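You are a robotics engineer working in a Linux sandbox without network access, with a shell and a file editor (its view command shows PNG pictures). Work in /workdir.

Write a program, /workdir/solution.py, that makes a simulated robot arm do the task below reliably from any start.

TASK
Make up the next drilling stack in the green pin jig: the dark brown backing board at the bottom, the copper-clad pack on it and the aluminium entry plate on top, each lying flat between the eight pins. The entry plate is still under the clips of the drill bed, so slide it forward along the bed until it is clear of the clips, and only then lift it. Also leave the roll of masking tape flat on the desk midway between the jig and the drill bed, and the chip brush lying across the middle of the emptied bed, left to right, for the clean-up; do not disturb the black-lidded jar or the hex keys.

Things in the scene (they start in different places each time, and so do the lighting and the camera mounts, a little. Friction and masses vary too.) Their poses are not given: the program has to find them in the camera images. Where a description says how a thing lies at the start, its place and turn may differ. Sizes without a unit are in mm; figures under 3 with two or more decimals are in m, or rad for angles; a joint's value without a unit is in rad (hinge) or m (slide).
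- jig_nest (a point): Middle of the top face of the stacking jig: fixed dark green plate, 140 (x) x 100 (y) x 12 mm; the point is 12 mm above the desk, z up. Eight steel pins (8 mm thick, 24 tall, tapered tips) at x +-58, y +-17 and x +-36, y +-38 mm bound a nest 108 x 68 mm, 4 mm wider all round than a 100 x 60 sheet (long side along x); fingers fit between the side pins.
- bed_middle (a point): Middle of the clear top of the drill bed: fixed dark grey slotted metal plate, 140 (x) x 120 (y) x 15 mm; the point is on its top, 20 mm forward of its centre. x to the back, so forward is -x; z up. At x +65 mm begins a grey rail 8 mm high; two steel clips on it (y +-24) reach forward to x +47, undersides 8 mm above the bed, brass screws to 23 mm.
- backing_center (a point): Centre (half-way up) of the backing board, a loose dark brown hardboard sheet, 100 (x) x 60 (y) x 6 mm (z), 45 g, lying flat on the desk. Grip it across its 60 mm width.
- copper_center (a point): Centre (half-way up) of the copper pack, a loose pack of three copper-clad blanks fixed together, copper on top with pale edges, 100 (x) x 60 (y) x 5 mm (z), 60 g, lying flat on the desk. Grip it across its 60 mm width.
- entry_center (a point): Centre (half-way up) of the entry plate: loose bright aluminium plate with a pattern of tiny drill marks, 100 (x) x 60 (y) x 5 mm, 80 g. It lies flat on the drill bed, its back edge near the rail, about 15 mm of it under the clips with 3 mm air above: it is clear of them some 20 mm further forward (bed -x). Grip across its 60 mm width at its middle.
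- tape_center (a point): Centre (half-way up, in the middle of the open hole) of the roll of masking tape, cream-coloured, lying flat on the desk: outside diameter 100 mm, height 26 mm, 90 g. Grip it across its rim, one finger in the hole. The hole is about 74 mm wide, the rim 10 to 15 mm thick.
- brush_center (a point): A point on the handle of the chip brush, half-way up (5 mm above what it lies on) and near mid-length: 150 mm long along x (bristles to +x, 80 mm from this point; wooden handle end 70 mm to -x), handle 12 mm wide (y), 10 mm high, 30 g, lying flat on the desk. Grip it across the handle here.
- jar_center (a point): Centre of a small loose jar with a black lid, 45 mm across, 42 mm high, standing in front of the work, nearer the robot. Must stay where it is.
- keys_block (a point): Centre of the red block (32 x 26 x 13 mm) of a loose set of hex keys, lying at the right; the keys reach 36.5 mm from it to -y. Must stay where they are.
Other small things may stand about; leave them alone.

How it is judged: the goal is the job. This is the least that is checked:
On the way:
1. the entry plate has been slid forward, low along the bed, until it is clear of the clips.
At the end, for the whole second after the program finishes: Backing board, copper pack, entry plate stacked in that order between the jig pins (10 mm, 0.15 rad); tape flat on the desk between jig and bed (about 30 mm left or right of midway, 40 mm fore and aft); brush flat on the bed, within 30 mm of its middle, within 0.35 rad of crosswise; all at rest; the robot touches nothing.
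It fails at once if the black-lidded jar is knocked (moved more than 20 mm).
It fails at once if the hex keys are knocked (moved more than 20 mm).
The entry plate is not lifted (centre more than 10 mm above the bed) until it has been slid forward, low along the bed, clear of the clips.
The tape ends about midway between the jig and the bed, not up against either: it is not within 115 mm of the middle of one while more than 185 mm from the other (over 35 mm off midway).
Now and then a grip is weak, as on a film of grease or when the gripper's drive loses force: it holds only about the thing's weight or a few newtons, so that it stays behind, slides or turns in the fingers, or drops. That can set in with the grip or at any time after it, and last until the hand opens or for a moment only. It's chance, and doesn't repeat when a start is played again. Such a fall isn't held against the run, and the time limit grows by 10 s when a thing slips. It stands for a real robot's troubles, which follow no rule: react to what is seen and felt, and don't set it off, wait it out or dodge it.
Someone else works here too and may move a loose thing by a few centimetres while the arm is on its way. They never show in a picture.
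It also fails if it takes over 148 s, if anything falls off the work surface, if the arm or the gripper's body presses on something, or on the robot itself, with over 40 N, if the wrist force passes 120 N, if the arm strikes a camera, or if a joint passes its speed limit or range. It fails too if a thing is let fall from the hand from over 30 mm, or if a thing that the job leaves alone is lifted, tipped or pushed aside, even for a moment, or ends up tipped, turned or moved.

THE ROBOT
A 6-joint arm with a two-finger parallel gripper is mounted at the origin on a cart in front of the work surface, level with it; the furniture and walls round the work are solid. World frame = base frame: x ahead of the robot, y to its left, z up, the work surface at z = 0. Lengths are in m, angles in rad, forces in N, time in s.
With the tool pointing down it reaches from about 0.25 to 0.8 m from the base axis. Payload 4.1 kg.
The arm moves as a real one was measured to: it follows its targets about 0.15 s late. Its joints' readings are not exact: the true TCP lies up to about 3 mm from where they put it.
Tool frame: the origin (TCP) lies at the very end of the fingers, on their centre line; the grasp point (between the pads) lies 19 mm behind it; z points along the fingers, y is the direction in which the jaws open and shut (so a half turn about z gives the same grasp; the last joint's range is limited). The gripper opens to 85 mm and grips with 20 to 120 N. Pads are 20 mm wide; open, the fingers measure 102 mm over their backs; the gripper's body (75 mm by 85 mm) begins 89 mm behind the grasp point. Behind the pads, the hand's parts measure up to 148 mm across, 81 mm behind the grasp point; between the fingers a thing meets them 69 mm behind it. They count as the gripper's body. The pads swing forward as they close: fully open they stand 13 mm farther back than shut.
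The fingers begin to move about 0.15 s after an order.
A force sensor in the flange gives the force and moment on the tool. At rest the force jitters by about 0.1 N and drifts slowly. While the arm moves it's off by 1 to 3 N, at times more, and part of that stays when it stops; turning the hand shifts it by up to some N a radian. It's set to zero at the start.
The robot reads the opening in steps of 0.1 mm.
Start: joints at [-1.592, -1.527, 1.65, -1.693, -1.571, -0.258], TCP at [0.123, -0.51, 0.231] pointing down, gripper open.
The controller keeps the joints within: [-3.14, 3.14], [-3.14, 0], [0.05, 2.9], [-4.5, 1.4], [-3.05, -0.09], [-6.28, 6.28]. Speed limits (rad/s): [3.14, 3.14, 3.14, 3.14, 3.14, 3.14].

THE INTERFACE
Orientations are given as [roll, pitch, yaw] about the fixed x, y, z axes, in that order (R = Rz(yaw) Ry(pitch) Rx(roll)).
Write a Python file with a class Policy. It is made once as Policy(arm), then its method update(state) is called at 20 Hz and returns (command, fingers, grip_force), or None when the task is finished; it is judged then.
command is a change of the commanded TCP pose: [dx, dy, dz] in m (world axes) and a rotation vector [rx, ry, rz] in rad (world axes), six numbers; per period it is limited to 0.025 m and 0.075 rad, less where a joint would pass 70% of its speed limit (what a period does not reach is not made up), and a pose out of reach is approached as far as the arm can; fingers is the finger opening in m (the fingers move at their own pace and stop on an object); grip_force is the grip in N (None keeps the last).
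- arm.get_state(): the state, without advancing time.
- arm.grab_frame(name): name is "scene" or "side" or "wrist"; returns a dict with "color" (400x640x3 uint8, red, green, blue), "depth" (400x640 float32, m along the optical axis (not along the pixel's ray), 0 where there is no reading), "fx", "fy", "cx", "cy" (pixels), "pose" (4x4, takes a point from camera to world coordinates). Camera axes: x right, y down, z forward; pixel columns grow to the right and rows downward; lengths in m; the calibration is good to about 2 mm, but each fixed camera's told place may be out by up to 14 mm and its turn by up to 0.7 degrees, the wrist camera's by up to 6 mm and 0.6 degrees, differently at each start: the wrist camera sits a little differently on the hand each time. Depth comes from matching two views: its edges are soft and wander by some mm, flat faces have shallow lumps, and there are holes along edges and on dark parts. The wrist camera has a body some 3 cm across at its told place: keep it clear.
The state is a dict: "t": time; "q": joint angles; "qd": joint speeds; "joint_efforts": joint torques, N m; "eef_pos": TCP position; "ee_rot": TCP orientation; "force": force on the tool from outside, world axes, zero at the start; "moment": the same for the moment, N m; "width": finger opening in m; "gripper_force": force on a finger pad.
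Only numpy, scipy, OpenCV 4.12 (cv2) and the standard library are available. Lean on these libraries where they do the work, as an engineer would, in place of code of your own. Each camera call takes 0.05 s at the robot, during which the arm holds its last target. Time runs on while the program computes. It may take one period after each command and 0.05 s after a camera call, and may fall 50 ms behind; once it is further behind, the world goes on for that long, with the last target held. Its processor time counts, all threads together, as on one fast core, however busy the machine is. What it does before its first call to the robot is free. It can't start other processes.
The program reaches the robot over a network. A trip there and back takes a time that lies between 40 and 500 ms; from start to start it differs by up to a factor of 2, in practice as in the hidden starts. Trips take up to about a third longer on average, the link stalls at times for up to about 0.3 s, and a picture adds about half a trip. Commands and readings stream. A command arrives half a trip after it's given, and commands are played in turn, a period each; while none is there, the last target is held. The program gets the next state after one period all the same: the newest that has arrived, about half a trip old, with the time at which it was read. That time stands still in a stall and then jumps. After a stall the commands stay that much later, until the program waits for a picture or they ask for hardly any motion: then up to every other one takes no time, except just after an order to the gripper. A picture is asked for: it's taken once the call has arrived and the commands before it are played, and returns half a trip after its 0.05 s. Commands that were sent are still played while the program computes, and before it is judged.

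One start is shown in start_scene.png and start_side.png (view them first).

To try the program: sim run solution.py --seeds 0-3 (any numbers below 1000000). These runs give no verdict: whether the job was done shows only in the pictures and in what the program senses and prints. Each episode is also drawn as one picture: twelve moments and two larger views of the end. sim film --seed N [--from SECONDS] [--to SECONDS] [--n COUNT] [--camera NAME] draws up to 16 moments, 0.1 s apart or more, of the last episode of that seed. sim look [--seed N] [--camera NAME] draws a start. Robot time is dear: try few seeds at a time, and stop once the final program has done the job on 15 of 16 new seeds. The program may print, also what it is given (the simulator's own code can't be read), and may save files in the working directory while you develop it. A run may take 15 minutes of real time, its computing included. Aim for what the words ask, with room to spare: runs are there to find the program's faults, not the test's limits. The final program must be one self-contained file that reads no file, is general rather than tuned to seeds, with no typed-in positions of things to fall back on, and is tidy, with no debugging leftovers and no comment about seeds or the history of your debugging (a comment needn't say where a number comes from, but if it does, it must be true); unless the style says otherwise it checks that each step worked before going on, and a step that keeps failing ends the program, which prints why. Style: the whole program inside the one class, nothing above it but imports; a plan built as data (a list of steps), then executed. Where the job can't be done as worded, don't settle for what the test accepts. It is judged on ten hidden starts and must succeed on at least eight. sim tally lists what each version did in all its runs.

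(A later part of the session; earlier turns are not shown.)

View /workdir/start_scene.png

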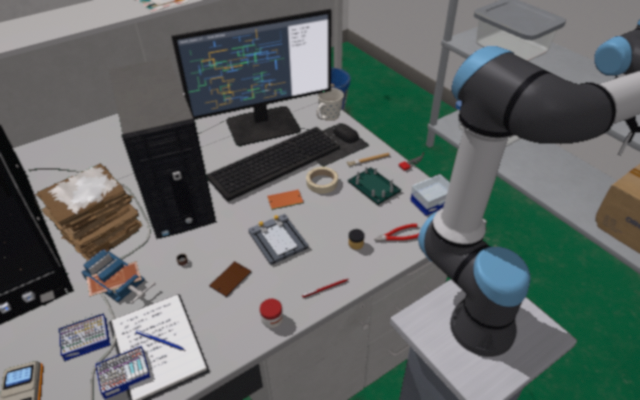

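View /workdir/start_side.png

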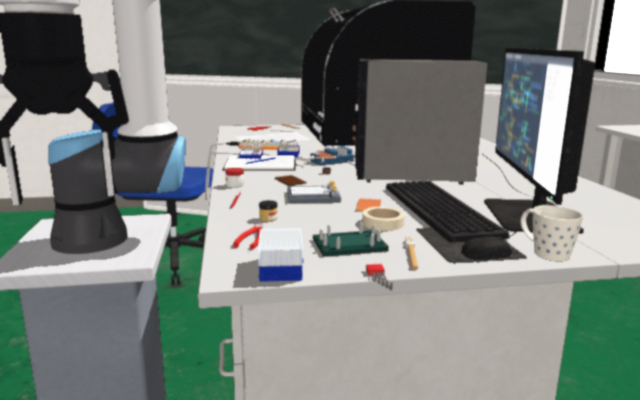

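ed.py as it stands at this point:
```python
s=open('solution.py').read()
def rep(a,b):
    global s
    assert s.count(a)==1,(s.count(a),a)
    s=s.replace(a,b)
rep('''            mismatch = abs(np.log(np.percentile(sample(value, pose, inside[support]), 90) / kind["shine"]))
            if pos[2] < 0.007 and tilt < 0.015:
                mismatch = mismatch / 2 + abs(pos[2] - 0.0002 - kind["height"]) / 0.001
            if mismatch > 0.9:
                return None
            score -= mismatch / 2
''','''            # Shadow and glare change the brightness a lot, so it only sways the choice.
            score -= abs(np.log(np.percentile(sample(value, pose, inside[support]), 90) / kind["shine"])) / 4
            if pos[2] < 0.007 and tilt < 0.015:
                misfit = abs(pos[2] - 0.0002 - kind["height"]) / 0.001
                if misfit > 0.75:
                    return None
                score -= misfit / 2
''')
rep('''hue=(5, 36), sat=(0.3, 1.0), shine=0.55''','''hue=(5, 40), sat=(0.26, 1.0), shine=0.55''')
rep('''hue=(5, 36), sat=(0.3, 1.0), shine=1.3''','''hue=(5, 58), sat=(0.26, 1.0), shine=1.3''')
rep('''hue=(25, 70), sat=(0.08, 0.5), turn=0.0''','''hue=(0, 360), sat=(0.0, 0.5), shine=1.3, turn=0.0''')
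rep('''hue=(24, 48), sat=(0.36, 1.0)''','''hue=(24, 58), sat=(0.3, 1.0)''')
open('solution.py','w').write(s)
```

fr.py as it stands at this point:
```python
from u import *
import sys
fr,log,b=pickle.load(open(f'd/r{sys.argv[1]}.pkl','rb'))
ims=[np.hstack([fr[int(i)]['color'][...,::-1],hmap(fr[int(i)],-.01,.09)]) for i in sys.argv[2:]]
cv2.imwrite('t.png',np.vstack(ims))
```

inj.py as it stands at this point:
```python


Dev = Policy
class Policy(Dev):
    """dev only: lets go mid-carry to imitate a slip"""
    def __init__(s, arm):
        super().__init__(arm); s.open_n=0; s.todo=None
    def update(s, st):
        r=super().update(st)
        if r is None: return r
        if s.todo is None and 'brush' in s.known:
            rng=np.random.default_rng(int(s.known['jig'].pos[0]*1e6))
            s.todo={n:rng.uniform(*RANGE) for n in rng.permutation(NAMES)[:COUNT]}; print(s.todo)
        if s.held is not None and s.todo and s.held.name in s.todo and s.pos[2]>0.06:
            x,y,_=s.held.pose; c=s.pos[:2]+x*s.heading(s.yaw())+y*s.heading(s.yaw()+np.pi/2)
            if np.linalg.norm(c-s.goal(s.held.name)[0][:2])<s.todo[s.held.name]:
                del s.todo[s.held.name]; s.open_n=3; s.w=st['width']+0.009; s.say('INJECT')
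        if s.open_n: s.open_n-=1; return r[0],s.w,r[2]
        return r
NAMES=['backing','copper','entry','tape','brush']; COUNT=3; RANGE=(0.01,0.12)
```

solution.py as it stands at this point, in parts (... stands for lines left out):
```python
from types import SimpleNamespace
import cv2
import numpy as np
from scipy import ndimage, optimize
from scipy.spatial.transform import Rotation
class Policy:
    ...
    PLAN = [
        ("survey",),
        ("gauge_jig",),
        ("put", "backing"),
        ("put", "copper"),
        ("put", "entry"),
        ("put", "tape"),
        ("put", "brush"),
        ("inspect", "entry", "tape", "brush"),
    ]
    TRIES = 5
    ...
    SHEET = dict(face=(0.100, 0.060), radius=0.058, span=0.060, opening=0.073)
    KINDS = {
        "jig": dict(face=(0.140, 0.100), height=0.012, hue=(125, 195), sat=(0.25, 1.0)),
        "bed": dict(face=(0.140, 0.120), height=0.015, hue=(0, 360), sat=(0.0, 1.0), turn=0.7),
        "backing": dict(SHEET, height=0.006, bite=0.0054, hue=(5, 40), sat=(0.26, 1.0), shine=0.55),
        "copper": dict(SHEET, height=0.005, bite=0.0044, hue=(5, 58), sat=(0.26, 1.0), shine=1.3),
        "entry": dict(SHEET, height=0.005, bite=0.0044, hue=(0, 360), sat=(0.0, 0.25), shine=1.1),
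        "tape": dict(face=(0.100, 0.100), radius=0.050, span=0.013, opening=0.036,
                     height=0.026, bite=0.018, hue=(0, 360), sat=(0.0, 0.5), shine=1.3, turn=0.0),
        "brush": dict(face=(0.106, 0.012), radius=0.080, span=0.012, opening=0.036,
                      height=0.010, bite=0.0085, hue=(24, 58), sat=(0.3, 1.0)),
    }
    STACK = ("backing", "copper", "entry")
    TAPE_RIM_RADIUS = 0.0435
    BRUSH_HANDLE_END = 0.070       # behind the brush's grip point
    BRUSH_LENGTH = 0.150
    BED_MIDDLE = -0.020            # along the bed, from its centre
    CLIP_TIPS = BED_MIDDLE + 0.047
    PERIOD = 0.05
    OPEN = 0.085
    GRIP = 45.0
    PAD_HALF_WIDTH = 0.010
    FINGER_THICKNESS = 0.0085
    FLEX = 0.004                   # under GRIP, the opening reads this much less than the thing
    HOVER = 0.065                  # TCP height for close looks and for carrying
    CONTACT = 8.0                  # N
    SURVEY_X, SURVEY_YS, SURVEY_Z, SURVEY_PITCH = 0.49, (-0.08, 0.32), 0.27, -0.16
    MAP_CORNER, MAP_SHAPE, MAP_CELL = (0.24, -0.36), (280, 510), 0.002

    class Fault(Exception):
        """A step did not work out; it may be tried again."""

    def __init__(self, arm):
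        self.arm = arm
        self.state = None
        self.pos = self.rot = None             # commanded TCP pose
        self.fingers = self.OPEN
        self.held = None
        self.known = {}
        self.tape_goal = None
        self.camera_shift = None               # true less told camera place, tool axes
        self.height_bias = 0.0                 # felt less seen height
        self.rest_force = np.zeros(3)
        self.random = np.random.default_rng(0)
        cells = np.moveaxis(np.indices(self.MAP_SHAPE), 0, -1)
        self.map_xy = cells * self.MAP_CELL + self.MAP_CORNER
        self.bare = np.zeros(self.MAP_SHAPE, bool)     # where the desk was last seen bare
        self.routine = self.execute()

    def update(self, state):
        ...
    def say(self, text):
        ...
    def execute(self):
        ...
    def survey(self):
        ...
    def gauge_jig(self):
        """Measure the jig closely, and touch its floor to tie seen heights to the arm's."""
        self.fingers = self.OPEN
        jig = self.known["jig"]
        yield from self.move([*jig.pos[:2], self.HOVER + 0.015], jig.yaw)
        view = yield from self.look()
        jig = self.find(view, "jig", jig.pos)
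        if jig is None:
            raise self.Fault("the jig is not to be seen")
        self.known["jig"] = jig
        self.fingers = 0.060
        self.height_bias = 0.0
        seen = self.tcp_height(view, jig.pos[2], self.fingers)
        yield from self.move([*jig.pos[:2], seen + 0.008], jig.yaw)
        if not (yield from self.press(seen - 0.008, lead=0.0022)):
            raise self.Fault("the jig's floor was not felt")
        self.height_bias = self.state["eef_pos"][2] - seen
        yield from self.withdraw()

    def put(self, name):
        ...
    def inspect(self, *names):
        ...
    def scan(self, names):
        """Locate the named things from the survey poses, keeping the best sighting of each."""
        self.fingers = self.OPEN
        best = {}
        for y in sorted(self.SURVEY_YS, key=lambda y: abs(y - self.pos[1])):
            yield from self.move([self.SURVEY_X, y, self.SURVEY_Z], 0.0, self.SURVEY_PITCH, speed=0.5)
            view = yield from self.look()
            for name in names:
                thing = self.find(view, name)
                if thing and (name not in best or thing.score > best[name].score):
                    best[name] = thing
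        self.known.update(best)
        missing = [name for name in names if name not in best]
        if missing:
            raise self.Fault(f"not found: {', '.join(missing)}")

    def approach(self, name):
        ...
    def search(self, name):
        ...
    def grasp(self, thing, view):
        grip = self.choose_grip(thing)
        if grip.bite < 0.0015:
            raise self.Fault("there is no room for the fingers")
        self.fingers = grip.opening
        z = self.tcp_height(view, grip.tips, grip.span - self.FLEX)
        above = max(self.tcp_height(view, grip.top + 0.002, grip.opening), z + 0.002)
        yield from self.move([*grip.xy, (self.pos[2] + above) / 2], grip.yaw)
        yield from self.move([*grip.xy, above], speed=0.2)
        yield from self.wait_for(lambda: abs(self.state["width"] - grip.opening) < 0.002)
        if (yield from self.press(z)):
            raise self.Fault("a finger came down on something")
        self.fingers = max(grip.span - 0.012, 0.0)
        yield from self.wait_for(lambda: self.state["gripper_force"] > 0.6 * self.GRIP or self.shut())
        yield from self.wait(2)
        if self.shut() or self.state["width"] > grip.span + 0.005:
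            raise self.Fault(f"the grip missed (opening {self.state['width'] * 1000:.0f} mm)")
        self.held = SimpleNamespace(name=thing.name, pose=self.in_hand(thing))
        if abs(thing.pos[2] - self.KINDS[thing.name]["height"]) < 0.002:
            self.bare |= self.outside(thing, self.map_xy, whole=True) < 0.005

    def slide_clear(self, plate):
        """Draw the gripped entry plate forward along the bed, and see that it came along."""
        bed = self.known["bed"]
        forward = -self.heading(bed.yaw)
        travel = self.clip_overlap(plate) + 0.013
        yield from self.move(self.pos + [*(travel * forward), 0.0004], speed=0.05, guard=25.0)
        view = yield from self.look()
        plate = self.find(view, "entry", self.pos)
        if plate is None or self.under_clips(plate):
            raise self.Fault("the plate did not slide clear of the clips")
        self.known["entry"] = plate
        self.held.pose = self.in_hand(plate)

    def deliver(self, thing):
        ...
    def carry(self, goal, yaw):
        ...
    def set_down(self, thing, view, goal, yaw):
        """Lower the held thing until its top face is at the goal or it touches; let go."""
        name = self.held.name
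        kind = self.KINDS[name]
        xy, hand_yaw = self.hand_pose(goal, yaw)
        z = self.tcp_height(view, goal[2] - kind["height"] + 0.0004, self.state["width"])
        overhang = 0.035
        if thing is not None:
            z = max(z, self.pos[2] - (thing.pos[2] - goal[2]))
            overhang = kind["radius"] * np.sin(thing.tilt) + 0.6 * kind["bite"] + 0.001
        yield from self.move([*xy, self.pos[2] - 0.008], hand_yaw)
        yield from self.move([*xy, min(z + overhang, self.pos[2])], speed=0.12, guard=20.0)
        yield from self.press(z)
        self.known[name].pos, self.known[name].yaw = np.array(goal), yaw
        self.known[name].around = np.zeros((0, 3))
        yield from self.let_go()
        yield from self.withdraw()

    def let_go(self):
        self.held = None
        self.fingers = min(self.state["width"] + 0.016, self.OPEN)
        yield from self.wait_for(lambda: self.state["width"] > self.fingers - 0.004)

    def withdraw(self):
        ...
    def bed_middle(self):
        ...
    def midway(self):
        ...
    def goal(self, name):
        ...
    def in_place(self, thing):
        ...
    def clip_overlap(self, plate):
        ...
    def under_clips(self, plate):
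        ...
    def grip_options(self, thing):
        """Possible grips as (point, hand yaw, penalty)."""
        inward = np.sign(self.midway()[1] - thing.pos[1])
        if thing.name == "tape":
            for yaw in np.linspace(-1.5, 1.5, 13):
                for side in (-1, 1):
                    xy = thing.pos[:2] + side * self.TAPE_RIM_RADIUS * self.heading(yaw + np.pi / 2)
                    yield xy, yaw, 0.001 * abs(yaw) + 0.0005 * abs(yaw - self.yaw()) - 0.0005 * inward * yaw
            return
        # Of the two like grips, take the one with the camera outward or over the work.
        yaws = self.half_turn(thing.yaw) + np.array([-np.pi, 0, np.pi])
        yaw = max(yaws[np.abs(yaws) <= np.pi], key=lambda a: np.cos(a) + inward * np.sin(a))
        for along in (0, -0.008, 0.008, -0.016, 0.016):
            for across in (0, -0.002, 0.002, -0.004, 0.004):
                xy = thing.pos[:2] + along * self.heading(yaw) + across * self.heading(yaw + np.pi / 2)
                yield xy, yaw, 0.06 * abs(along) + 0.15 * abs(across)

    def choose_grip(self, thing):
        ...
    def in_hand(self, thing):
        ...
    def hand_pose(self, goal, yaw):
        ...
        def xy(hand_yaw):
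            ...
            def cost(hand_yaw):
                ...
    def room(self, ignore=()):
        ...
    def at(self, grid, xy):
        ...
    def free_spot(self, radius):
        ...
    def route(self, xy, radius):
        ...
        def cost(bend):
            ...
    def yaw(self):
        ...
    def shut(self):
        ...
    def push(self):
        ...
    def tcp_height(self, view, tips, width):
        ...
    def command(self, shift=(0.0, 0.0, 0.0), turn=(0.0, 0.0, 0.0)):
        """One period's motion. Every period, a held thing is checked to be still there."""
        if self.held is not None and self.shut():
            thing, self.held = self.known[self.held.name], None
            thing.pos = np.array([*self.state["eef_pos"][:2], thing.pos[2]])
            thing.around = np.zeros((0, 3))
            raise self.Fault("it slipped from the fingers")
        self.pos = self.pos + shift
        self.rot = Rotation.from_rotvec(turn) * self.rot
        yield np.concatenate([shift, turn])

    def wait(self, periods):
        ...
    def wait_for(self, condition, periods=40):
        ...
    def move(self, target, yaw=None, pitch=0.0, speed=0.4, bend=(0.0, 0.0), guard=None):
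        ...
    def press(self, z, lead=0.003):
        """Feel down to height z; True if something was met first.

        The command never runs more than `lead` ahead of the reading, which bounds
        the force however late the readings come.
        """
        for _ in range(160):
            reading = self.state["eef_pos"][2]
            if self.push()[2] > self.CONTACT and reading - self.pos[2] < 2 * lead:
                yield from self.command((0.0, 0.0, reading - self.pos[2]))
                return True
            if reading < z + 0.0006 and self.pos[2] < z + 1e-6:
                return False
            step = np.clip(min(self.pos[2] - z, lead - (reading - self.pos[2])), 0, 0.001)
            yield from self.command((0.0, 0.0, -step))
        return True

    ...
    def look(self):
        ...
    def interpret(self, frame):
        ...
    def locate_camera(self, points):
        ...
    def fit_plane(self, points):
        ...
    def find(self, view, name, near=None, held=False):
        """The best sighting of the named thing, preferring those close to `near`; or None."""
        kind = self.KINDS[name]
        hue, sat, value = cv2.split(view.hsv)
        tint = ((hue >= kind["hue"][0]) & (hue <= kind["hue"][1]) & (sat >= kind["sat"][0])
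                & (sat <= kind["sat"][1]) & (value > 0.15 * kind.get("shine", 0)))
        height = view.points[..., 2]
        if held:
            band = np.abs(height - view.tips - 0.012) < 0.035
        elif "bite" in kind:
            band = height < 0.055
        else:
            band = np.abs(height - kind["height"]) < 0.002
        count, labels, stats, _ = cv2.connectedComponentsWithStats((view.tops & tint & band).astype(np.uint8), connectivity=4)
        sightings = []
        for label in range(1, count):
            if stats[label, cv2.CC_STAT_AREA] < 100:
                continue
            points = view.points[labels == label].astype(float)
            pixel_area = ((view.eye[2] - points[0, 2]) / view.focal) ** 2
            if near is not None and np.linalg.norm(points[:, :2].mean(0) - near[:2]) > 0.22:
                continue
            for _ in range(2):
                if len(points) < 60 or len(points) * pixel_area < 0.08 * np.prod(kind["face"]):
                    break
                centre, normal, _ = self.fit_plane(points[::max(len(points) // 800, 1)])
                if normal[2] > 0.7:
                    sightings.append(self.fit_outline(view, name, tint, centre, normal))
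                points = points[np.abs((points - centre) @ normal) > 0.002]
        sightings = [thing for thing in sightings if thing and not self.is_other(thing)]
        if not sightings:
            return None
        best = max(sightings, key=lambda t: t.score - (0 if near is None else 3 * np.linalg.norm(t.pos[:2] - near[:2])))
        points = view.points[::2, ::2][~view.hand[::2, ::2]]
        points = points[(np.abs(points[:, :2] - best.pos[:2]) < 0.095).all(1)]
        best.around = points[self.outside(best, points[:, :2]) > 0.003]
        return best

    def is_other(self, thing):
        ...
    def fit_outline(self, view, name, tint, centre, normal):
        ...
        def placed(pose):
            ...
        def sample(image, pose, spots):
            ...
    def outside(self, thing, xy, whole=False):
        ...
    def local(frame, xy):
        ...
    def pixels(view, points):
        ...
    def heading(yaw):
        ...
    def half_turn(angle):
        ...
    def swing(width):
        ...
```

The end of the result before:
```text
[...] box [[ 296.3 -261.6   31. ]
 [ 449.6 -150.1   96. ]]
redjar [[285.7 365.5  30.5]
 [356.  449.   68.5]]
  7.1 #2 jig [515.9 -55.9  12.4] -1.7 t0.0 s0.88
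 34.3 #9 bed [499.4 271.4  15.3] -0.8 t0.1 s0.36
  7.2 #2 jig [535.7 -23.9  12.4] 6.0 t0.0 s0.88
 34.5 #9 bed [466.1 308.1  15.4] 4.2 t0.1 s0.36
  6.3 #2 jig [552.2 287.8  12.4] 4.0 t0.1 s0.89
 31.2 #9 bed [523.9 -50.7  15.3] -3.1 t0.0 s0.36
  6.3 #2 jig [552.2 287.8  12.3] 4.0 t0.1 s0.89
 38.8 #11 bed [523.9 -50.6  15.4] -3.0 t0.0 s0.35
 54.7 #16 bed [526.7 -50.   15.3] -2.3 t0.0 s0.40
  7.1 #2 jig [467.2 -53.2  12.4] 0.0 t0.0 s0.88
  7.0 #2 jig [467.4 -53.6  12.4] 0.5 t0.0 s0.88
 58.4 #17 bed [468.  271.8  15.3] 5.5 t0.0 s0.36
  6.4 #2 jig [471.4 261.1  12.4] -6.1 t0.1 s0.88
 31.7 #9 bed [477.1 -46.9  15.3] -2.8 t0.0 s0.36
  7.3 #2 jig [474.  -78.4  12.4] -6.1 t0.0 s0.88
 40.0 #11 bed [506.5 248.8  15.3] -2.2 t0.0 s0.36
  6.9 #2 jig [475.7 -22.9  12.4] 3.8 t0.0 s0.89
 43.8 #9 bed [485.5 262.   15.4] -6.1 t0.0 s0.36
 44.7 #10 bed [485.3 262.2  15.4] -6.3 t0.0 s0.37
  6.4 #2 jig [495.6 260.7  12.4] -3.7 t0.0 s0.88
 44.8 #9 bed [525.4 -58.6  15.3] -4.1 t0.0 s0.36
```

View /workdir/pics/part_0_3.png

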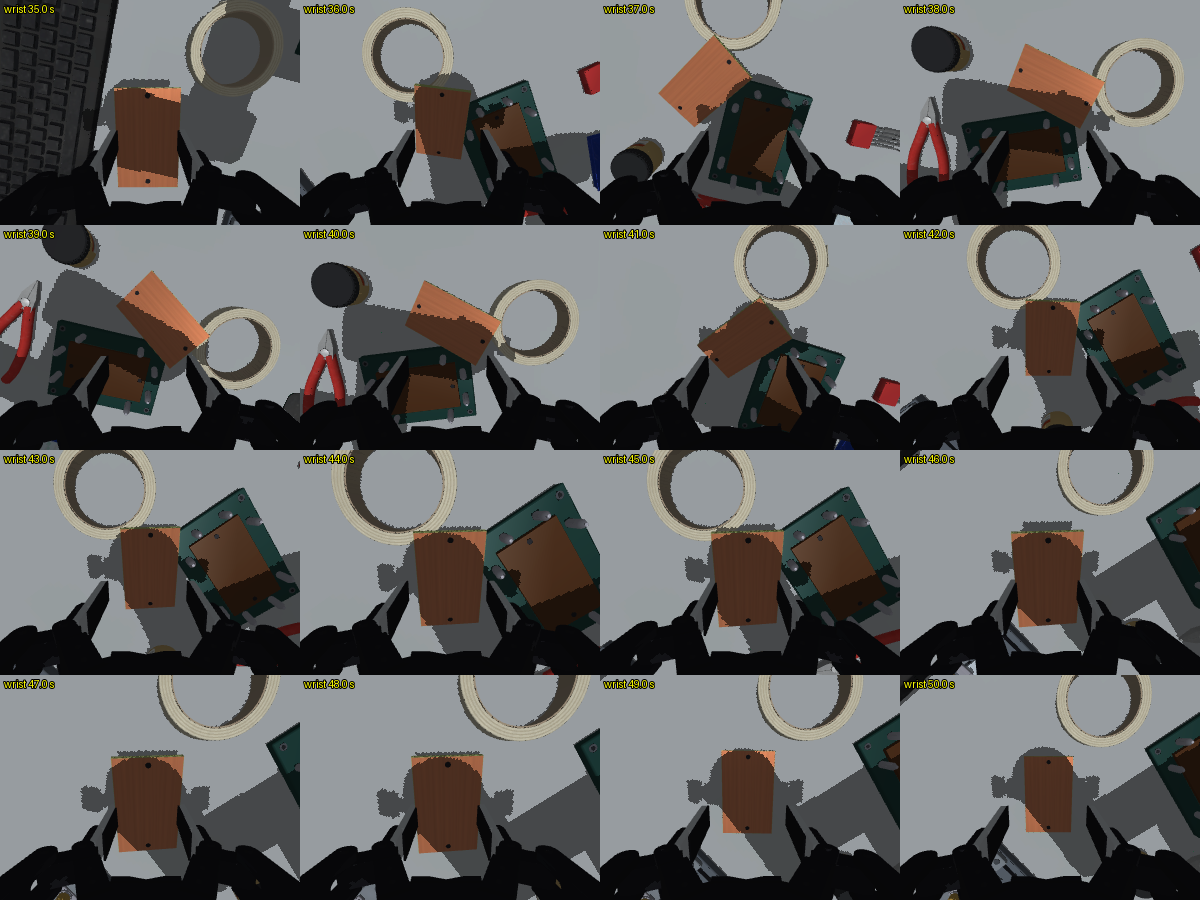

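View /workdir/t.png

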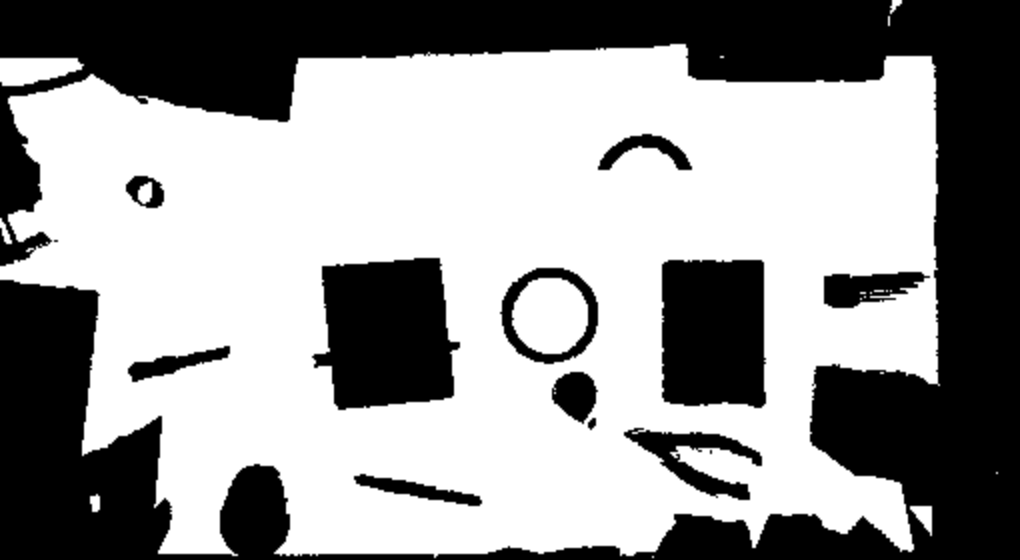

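```bash
cd /workdir; cat > ed.py <<'E'
s=open('solution.py').read()
def rep(a,b):
    global s
    assert s.count(a)==1,(s.count(a),a)
    s=s.replace(a,b)
rep("TRIES = 5","TRIES = 6")
rep('''    SURVEY_X, SURVEY_YS, SURVEY_Z, SURVEY_PITCH = 0.49, (-0.08, 0.32), 0.27, -0.16
''','''    REACH = 0.80
    # Two views cover the desk; the others see what the fingers hide in those.
    SURVEY_XY = [(0.49, -0.08), (0.49, 0.32), (0.43, 0.44), (0.42, 0.14), (0.44, -0.14)]
    SURVEY_Z, SURVEY_PITCH = 0.27, -0.16
''')
rep('''        for y in sorted(self.SURVEY_YS, key=lambda y: abs(y - self.pos[1])):
            yield from self.move([self.SURVEY_X, y, self.SURVEY_Z], 0.0, self.SURVEY_PITCH, speed=0.5)
''','''        for index, xy in enumerate(self.SURVEY_XY):
            if index >= 2 and len(best) == len(names):
                break
            yield from self.move([*xy, self.SURVEY_Z], 0.0, self.SURVEY_PITCH, speed=0.5)
''')
rep('''        sightings = [thing for thing in sightings if thing and not self.is_other(thing)]
''','''        sightings = [t for t in sightings if t and np.linalg.norm(t.pos[:2]) < self.REACH and not self.is_other(t)]
''')
rep('''        inward = np.sign(self.midway()[1] - thing.pos[1])
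''','''        inward = np.clip((self.midway()[1] - thing.pos[1]) / 0.08, -1, 1)
''')
rep('''        # Of the two like grips, take the one with the camera outward or over the work.
''','''        # Of the two like grips, favour the camera outward or over the work, and little turning.
''')
rep('''key=lambda a: np.cos(a) + inward * np.sin(a))''','''key=lambda a: np.cos(a) + inward * np.sin(a) - 0.4 * abs(a - self.yaw()))''')
rep('''            thing, self.held = self.known[self.held.name], None
            thing.pos = np.array([*self.state["eef_pos"][:2], thing.pos[2]])
            thing.around = np.zeros((0, 3))
            raise''','''            self.left_at(self.state["eef_pos"][:2])
            raise''')
rep('''        self.known[name].pos, self.known[name].yaw = np.array(goal), yaw
        self.known[name].around = np.zeros((0, 3))
        yield from self.let_go()
        yield from self.withdraw()

    def let_go(self):
        self.held = None
''','''        self.left_at(goal[:2], goal[2])
        yield from self.let_go()
        yield from self.withdraw()

    def left_at(self, xy, top=None):
        """Note where the thing that was held should be looked for."""
        thing = self.known[self.held.name]
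        thing.pos = np.array([*xy, top or self.KINDS[thing.name]["height"]])
        thing.yaw, thing.around = self.yaw() + self.held.pose[2], np.zeros((0, 3))
        self.held = None

    def let_go(self):
''')
rep('''            self.held = None
            yield from self.press(-self.swing(self.state["width"]) + 0.001)
            yield from self.let_go()
        elif self.state["gripper_force"] > self.CONTACT and self.fingers < self.state["width"] - 0.002:
            yield from self.let_go()
''','''            self.left_at(self.pos[:2])
            yield from self.press(self.height_bias - self.swing(self.state["width"]))
        if self.fingers < self.state["width"] - 0.002:
            yield from self.let_go()
''')
rep('''+ 0.6 * kind["bite"] + 0.001
''','''+ kind["bite"] + 0.003
''')
rep('''        overhang = 0.035
''','''        # The last stretch is felt: were the thing to drop now, the fingers would land on it.
        overhang = 0.035
''')
rep('''mm)")
''','''mm)")
        if self.state["gripper_force"] < 0.5 * self.GRIP:
            raise self.Fault("the grip is too weak")
''')
rep("range(160)","range(300)")
rep('''        if not (yield from self.press(seen''','''        if not (yield from self.press(seen''')
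open('solution.py','w').write(s)
E
python3 ed.py
sed -i "s/^NAMES=.*/NAMES=['tape','brush','entry']; COUNT=3; RANGE=(0.01,0.16)/; s/s.open_n=3; s.w=st\['width'\]+0.009/s.open_n=6; s.w=st['width']+0.0048/" inj.py
cat solution.py devtail.py inj.py > devi.py; sim run devi.py --seeds 8-11
```

```text
seed 8: ran (81.79 s, 3.02 s of it while the program computed)
  peaks (forces smoothed over 0.04 s; joint_speed as a share of its limit): {'wrist_N': 37.07, 'joint_speed': 0.54}; upsets: ['backing_board was moved 16 mm at 11.1 s']
  printed:
    [  4.5 s] survey: done
    {np.str_('entry'): 0.02486465877668356, np.str_('brush'): 0.11223212932153868, np.str_('tape'): 0.11269384464129273}
    [  9.8 s] gauge_jig: done
    [ 22.6 s] put backing: done
    [ 33.9 s] put copper: done
    [ 39.2 s] put entry: it slipped from the fingers
    [ 43.5 s] INJECT
    [ 44.3 s] entry is askew in the hand: laying it down for a new grip
    [ 44.3 s] put entry: it slipped from the fingers
    [ 44.8 s] put entry: done
    [ 51.0 s] INJECT
    [ 56.6 s] put tape: done
    [ 63.6 s] INJECT
    [ 64.3 s] put brush: it slipped from the fingers
    [ 77.8 s] put brush: done
    [ 80.2 s] inspect entry tape brush: done
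    tag 24640 cam [1.7 2.3 0. ] bias -1.2
    final: backing [ 0.2 -0.2  0.3] -0.4 | copper [0.2 0.  0.3] -0.1 | entry [-3.6  0.5  0.3] -0.6 | tape [-1.3  0.1  0.2] 0.0 | brush [-1.1 -0.1  0.2] -0.2 tape-mid [-1.9  0.7] room 24
seed 9: ran (47.9 s, 3.62 s of it while the program computed)
  peaks (forces smoothed over 0.04 s; joint_speed as a share of its limit): {'wrist_N': 34.43, 'joint_speed': 0.55}; upsets: ['backing_board was moved 22 mm at 8.1 s']
  printed:
    [  4.5 s] survey: done
    {np.str_('tape'): 0.09211923473923, np.str_('entry'): 0.1092454324356594, np.str_('brush'): 0.011649533477536958}
    [  9.7 s] gauge_jig: done
    [ 22.4 s] put backing: done
    [ 33.6 s] put copper: done
    [ 40.1 s] INJECT
    [ 40.8 s] put entry: it slipped from the fingers
    [ 42.8 s] put entry: there is no room for the fingers
    [ 43.6 s] put entry: there is no room for the fingers
    [ 44.5 s] put entry: there is no room for the fingers
    [ 45.4 s] put entry: there is no room for the fingers
    [ 46.2 s] put entry: there is no room for the fingers
    [ 46.2 s] giving up: 'put entry' failed 6 times
    tag 97760 cam [-0.3 -2.3  0. ] bias -2.6
    final: backing [-0.4 -0.2  0.2] -0.1 | copper [-0.5 -0.   0.2] -0.2 | entry [ 19.6 -87.2 -22.8] -3.6 | tape [182.5 -53.6  -0. ] 0.0 | brush [120.8 169.1 -15. ] -27.5 tape-mid [167.8 -75.5] room 10
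seed 10: ran (68.36 s, 2.88 s of it while the program computed)
  peaks (forces smoothed over 0.04 s; joint_speed as a share of its limit): {'wrist_N': 35.95, 'joint_speed': 0.58}
  printed:
    [  4.5 s] survey: done
    {np.str_('brush'): 0.010328776826505622, np.str_('tape'): 0.016756037256116303, np.str_('entry'): 0.02059487879864691}
    [  9.5 s] gauge_jig: done
    [ 20.8 s] put backing: done
    [ 31.9 s] put copper: done
    [ 39.2 s] INJECT
    [ 40.0 s] entry is askew in the hand: laying it down for a new grip
    [ 40.0 s] put entry: it slipped from the fingers
    [ 40.6 s] put entry: done
    [ 47.1 s] INJECT
    [ 47.8 s] put tape: it slipped from the fingers
    [ 50.9 s] put tape: done
    [ 59.1 s] INJECT
    [ 59.8 s] put brush: it slipped from the fingers
    [ 64.2 s] put brush: done
    [ 66.7 s] inspect entry tape brush: done
    tag 13797 cam [4.4 3.1 0. ] bias 2.6
    final: backing [-0.4 -0.1  0.2] 0.1 | copper [-0.7 -0.2  0.3] 0.3 | entry [ 1.9 -2.8  0.3] -2.2 | tape [13.   7.9  0.2] 0.0 | brush [ -4.7 -10.1   0.1] 2.0 tape-mid [16.7  5.5] room 12
seed 11: ran (81.4 s, 3.48 s of it while the program computed)
  peaks (forces smoothed over 0.04 s; joint_speed as a share of its limit): {'wrist_N': 32.5, 'joint_speed': 0.46}
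  printed:
    [  4.6 s] survey: done
    {np.str_('entry'): 0.07709161379388113, np.str_('tape'): 0.11801048272598624, np.str_('brush'): 0.0651040330713255}
    [  8.8 s] gauge_jig: done
    [ 20.7 s] put backing: done
    [ 25.5 s] put copper: it slipped from the fingers
    [ 34.0 s] put copper: done
    [ 40.8 s] INJECT
    [ 41.4 s] put entry: it slipped from the fingers
    [ 50.2 s] put entry: done
    [ 57.7 s] INJECT
    [ 58.8 s] put tape: it slipped from the fingers
    [ 60.9 s] put tape: done
    [ 68.1 s] INJECT
    [ 68.7 s] put brush: it slipped from the fingers
    [ 77.2 s] put brush: done
    [ 79.8 s] inspect entry tape brush: done
    tag 8103 cam [ 4.5 -1.7  0. ] bias 1.3
    final: backing [-0.5 -0.   0.2] 0.1 | copper [-0.4 -0.4  0.2] -0.0 | entry [-0.3 -0.2  0.2] -0.3 | tape [-5.8 -2.2  0.2] 0.0 | brush [ 0.4 -0.1  0.2] -0.2 tape-mid [-6.7 -1.5] room 26
seed 8 drawn, picture: /workdir/pics/film_19_8.png
seed 9 drawn, picture: /workdir/pics/film_19_9.png
seed 10 drawn, picture: /workdir/pics/film_19_10.png
seed 11 drawn, picture: /workdir/pics/film_19_11.png
4 run
```

```bash
cd /workdir; tail -n 24 d/r97760.txt | head -14; grep -n -A12 "39.2 >>" d/r24640.txt; sed -n '/50.*INJ\|51.0/,$p' d/r24640.txt; python3 fr.py 97760 13 14
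```

View /workdir/t.png

```text
 40.8 >> put entry: it slipped from the fingers
 41.6 #12 entry [517.4 153.2   5.2] -1.6 t0.0 s0.81
 41.6 #12 bed NONE
 42.8 #13 entry [517.5 152.7   5.2] -1.7 t0.0 s0.90
 42.8 #13 bed [507.5 -30.3  15.3] 4.4 t0.1 s0.59
      grip off [-8.1 -3.8] yaw -0.03 tips 9.8 bite -4.6
 42.8 >> put entry: there is no room for the fingers
 43.6 #14 entry [517.3 152.5   5.2] -1.8 t0.0 s0.91
 43.6 #14 bed [507.5 -30.3  15.2] 4.5 t0.0 s0.59
      grip off [-8.1 -3.7] yaw -0.03 tips 9.9 bite -4.7
 43.6 >> put entry: there is no room for the fingers
 44.5 #15 entry [517.4 152.5   5.2] -1.8 t0.0 s0.89
 44.5 #15 bed [507.5 -30.3  15.2] 4.5 t0.0 s0.59
      grip off [-8.1 -3.7] yaw -0.03 tips 9.8 bite -4.6
36: 39.2 >> put entry: it slipped from the fingers
37- 40.0 #12 entry [470.  228.1  20.3] 2.9 t0.1 s0.96
38- 40.0 #12 bed [504.7 233.9  15.3] 4.3 t0.0 s0.44
39-      grip off [0. 0.] yaw 0.05 tips 15.9 bite 4.4
40-      gripped w 56.2 f 45.5 push [-2.4 -0.1 13.8]
41- 43.5 >> INJECT
42- 44.3 #13 entry* NONE
43- 44.3 >> entry is askew in the hand: laying it down for a new grip
44- 44.3 >> put entry: it slipped from the fingers
45- 44.8 #14 entry [521.  -53.   28.3] -2.2 t0.0 s0.92
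46- 44.8 #14 bed NONE
47- 44.8 >> put entry: done
48- 46.2 #15 tape [661.4  55.3  26.2] 0.0 t0.1 s0.71
 51.0 >> INJECT
 52.0 #16 tape* [503.2  87.7  78.8] -0.2 t6.2 s0.58
 56.6 #17 tape [502.7  90.1  26.2] 0.0 t0.0 s0.71
 56.6 >> put tape: done
 59.1 #18 brush [ 680.  -124.5   10. ] 102.4 t0.0 s0.89
      grip off [0. 0.] yaw 1.79 tips 1.5 bite 8.5
      gripped w 8.0 f 46.3 push [-0.5 -0.2  2.7]
 63.6 >> INJECT
 64.3 >> put brush: it slipped from the fingers
 68.7 #19 brush [507.3 166.3  33.1] 92.1 t6.1 s0.90
 69.5 #20 brush [507.3 166.8  33. ] 91.8 t6.2 s0.88
      grip off [0. 0.] yaw -1.54 tips 20.5 bite 12.5
      gripped w 8.3 f 46.9 push [0.2 0.4 2.9]
 73.6 #21 brush* [485.9 231.7  76.6] 93.6 t6.1 s0.81
 77.8 #22 brush [483.6 232.3  25.2] 94.1 t0.1 s0.91
 77.8 >> put brush: done
 80.2 #23 entry [520.3 -52.1  28.3] -2.0 t0.1 s0.92
 80.2 #23 tape [502.4  90.1  26.3] 1.1 t0.1 s0.76
 80.2 #23 brush [484.  233.2  25. ] 94.5 t0.1 s0.78
 80.2 >> inspect entry tape brush: done
```

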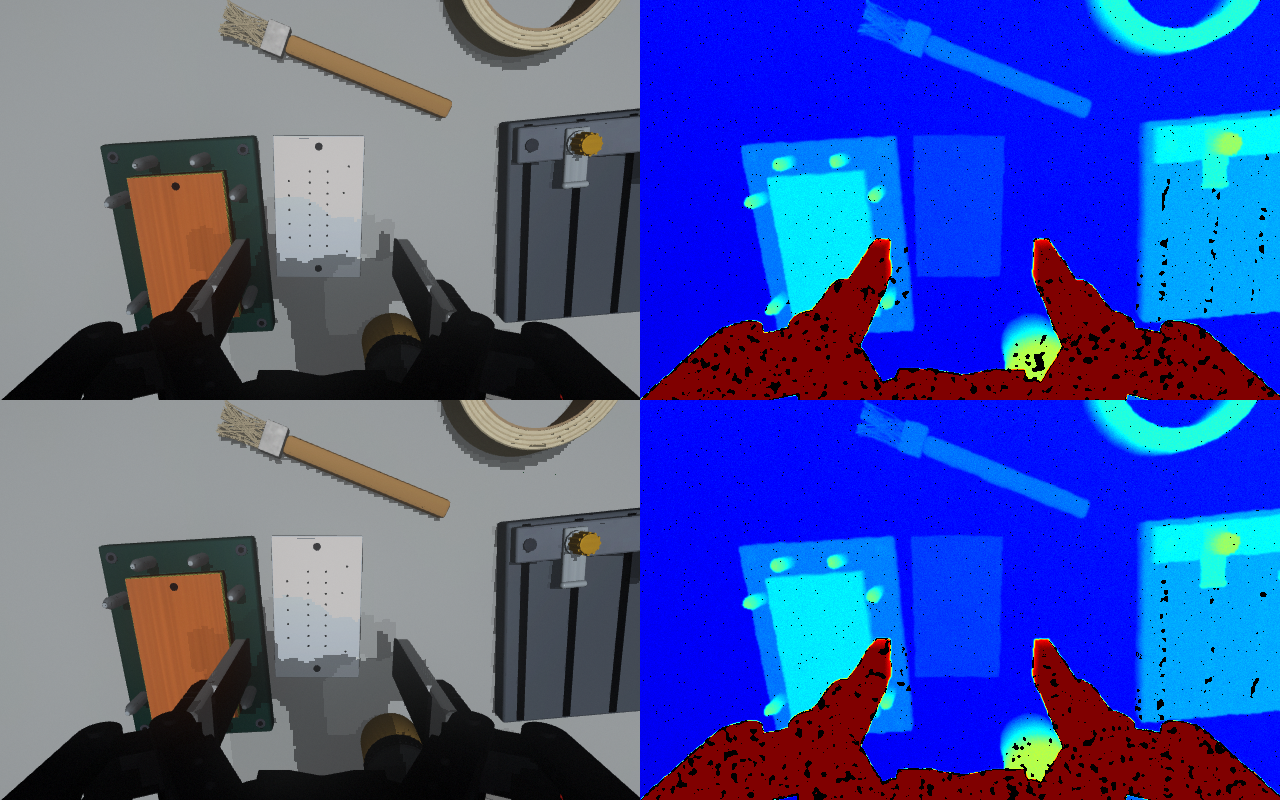

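```bash
cd /workdir; cat > ed.py <<'E'
s=open('solution.py').read()
def rep(a,b):
    global s
    assert s.count(a)==1,(s.count(a),a)
    s=s.replace(a,b)
rep("/ 0.08, -1, 1)","/ 0.15, -1, 1)")
rep('''        if grip.bite < 0.0015:
            raise self.Fault("there is no room for the fingers")
''','''        if grip.bite < 0.002:
            yield from self.drag_out(thing, view, grip.yaw)
            raise self.Fault("there was no room for the fingers, so it was drawn aside")
''')
rep('''    def slide_clear(self, plate):''','''    def drag_out(self, thing, view, yaw):
        """Press the fingertips on a hemmed-in thing and draw it toward the open."""
        kind = self.KINDS[thing.name]
        walls = thing.around[thing.around[:, 2] > thing.pos[2] - kind["height"] + 0.002, :2]

        def room(shift):
            return sum(self.outside(thing, walls - part * shift, whole=True).min(initial=0.03) for part in (0.5, 1))

        shift = max((0.025 * self.heading(angle) for angle in np.arange(16) * np.pi / 8), key=room)
        self.fingers = max(kind["span"] - 0.030, 0.0)
        z = self.tcp_height(view, thing.pos[2], self.fingers)
        yield from self.move([*thing.pos[:2], z + 0.010 + 0.025 * np.sin(thing.tilt)], yaw, speed=0.15)
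        if (yield from self.press(z - 0.003, lead=0.002)):
            yield from self.move(self.pos - (0, 0, 0.0005))
            yield from self.move(self.pos + [*shift, 0], speed=0.04, guard=50.0)
            thing.pos = thing.pos + [*shift, 0]

    def slide_clear(self, plate):''')
open('solution.py','w').write(s)
E
python3 ed.py
cat solution.py devtail.py inj.py > devi.py; sim run devi.py --seeds 9
```

```text
seed 9: ran (85.63 s, 3.37 s of it while the program computed)
  peaks (forces smoothed over 0.04 s; joint_speed as a share of its limit): {'wrist_N': 36.02, 'joint_speed': 0.55}; upsets: ['backing_board was moved 22 mm at 8.1 s']
  printed:
    [  4.5 s] survey: done
    {np.str_('brush'): 0.08205765260218069, np.str_('entry'): 0.05953518400022625, np.str_('tape'): 0.024974531769140565}
    [  9.7 s] gauge_jig: done
    [ 22.7 s] put backing: done
    [ 33.9 s] put copper: done
    [ 40.7 s] INJECT
    [ 41.4 s] put entry: it slipped from the fingers
    [ 50.1 s] put entry: done
    [ 57.5 s] INJECT
    [ 63.6 s] put tape: done
    [ 70.5 s] INJECT
    [ 71.7 s] put brush: it slipped from the fingers
    [ 81.3 s] put brush: done
    [ 84.0 s] inspect entry tape brush: done
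    tag 97790 cam [-0.3 -2.3  0. ] bias -2.6
    final: backing [-0.6 -0.3  0.2] -0.2 | copper [-0.7  0.1  0.2] 0.1 | entry [-0.5  0.4  0.2] 0.2 | tape [-2.2 -0.5  0.2] 0.0 | brush [ 0.  -2.7  0.1] 0.4 tape-mid [ 3.1 -0.4] room 10
seed 9 drawn, picture: /workdir/pics/film_20_9.png
1 run
```

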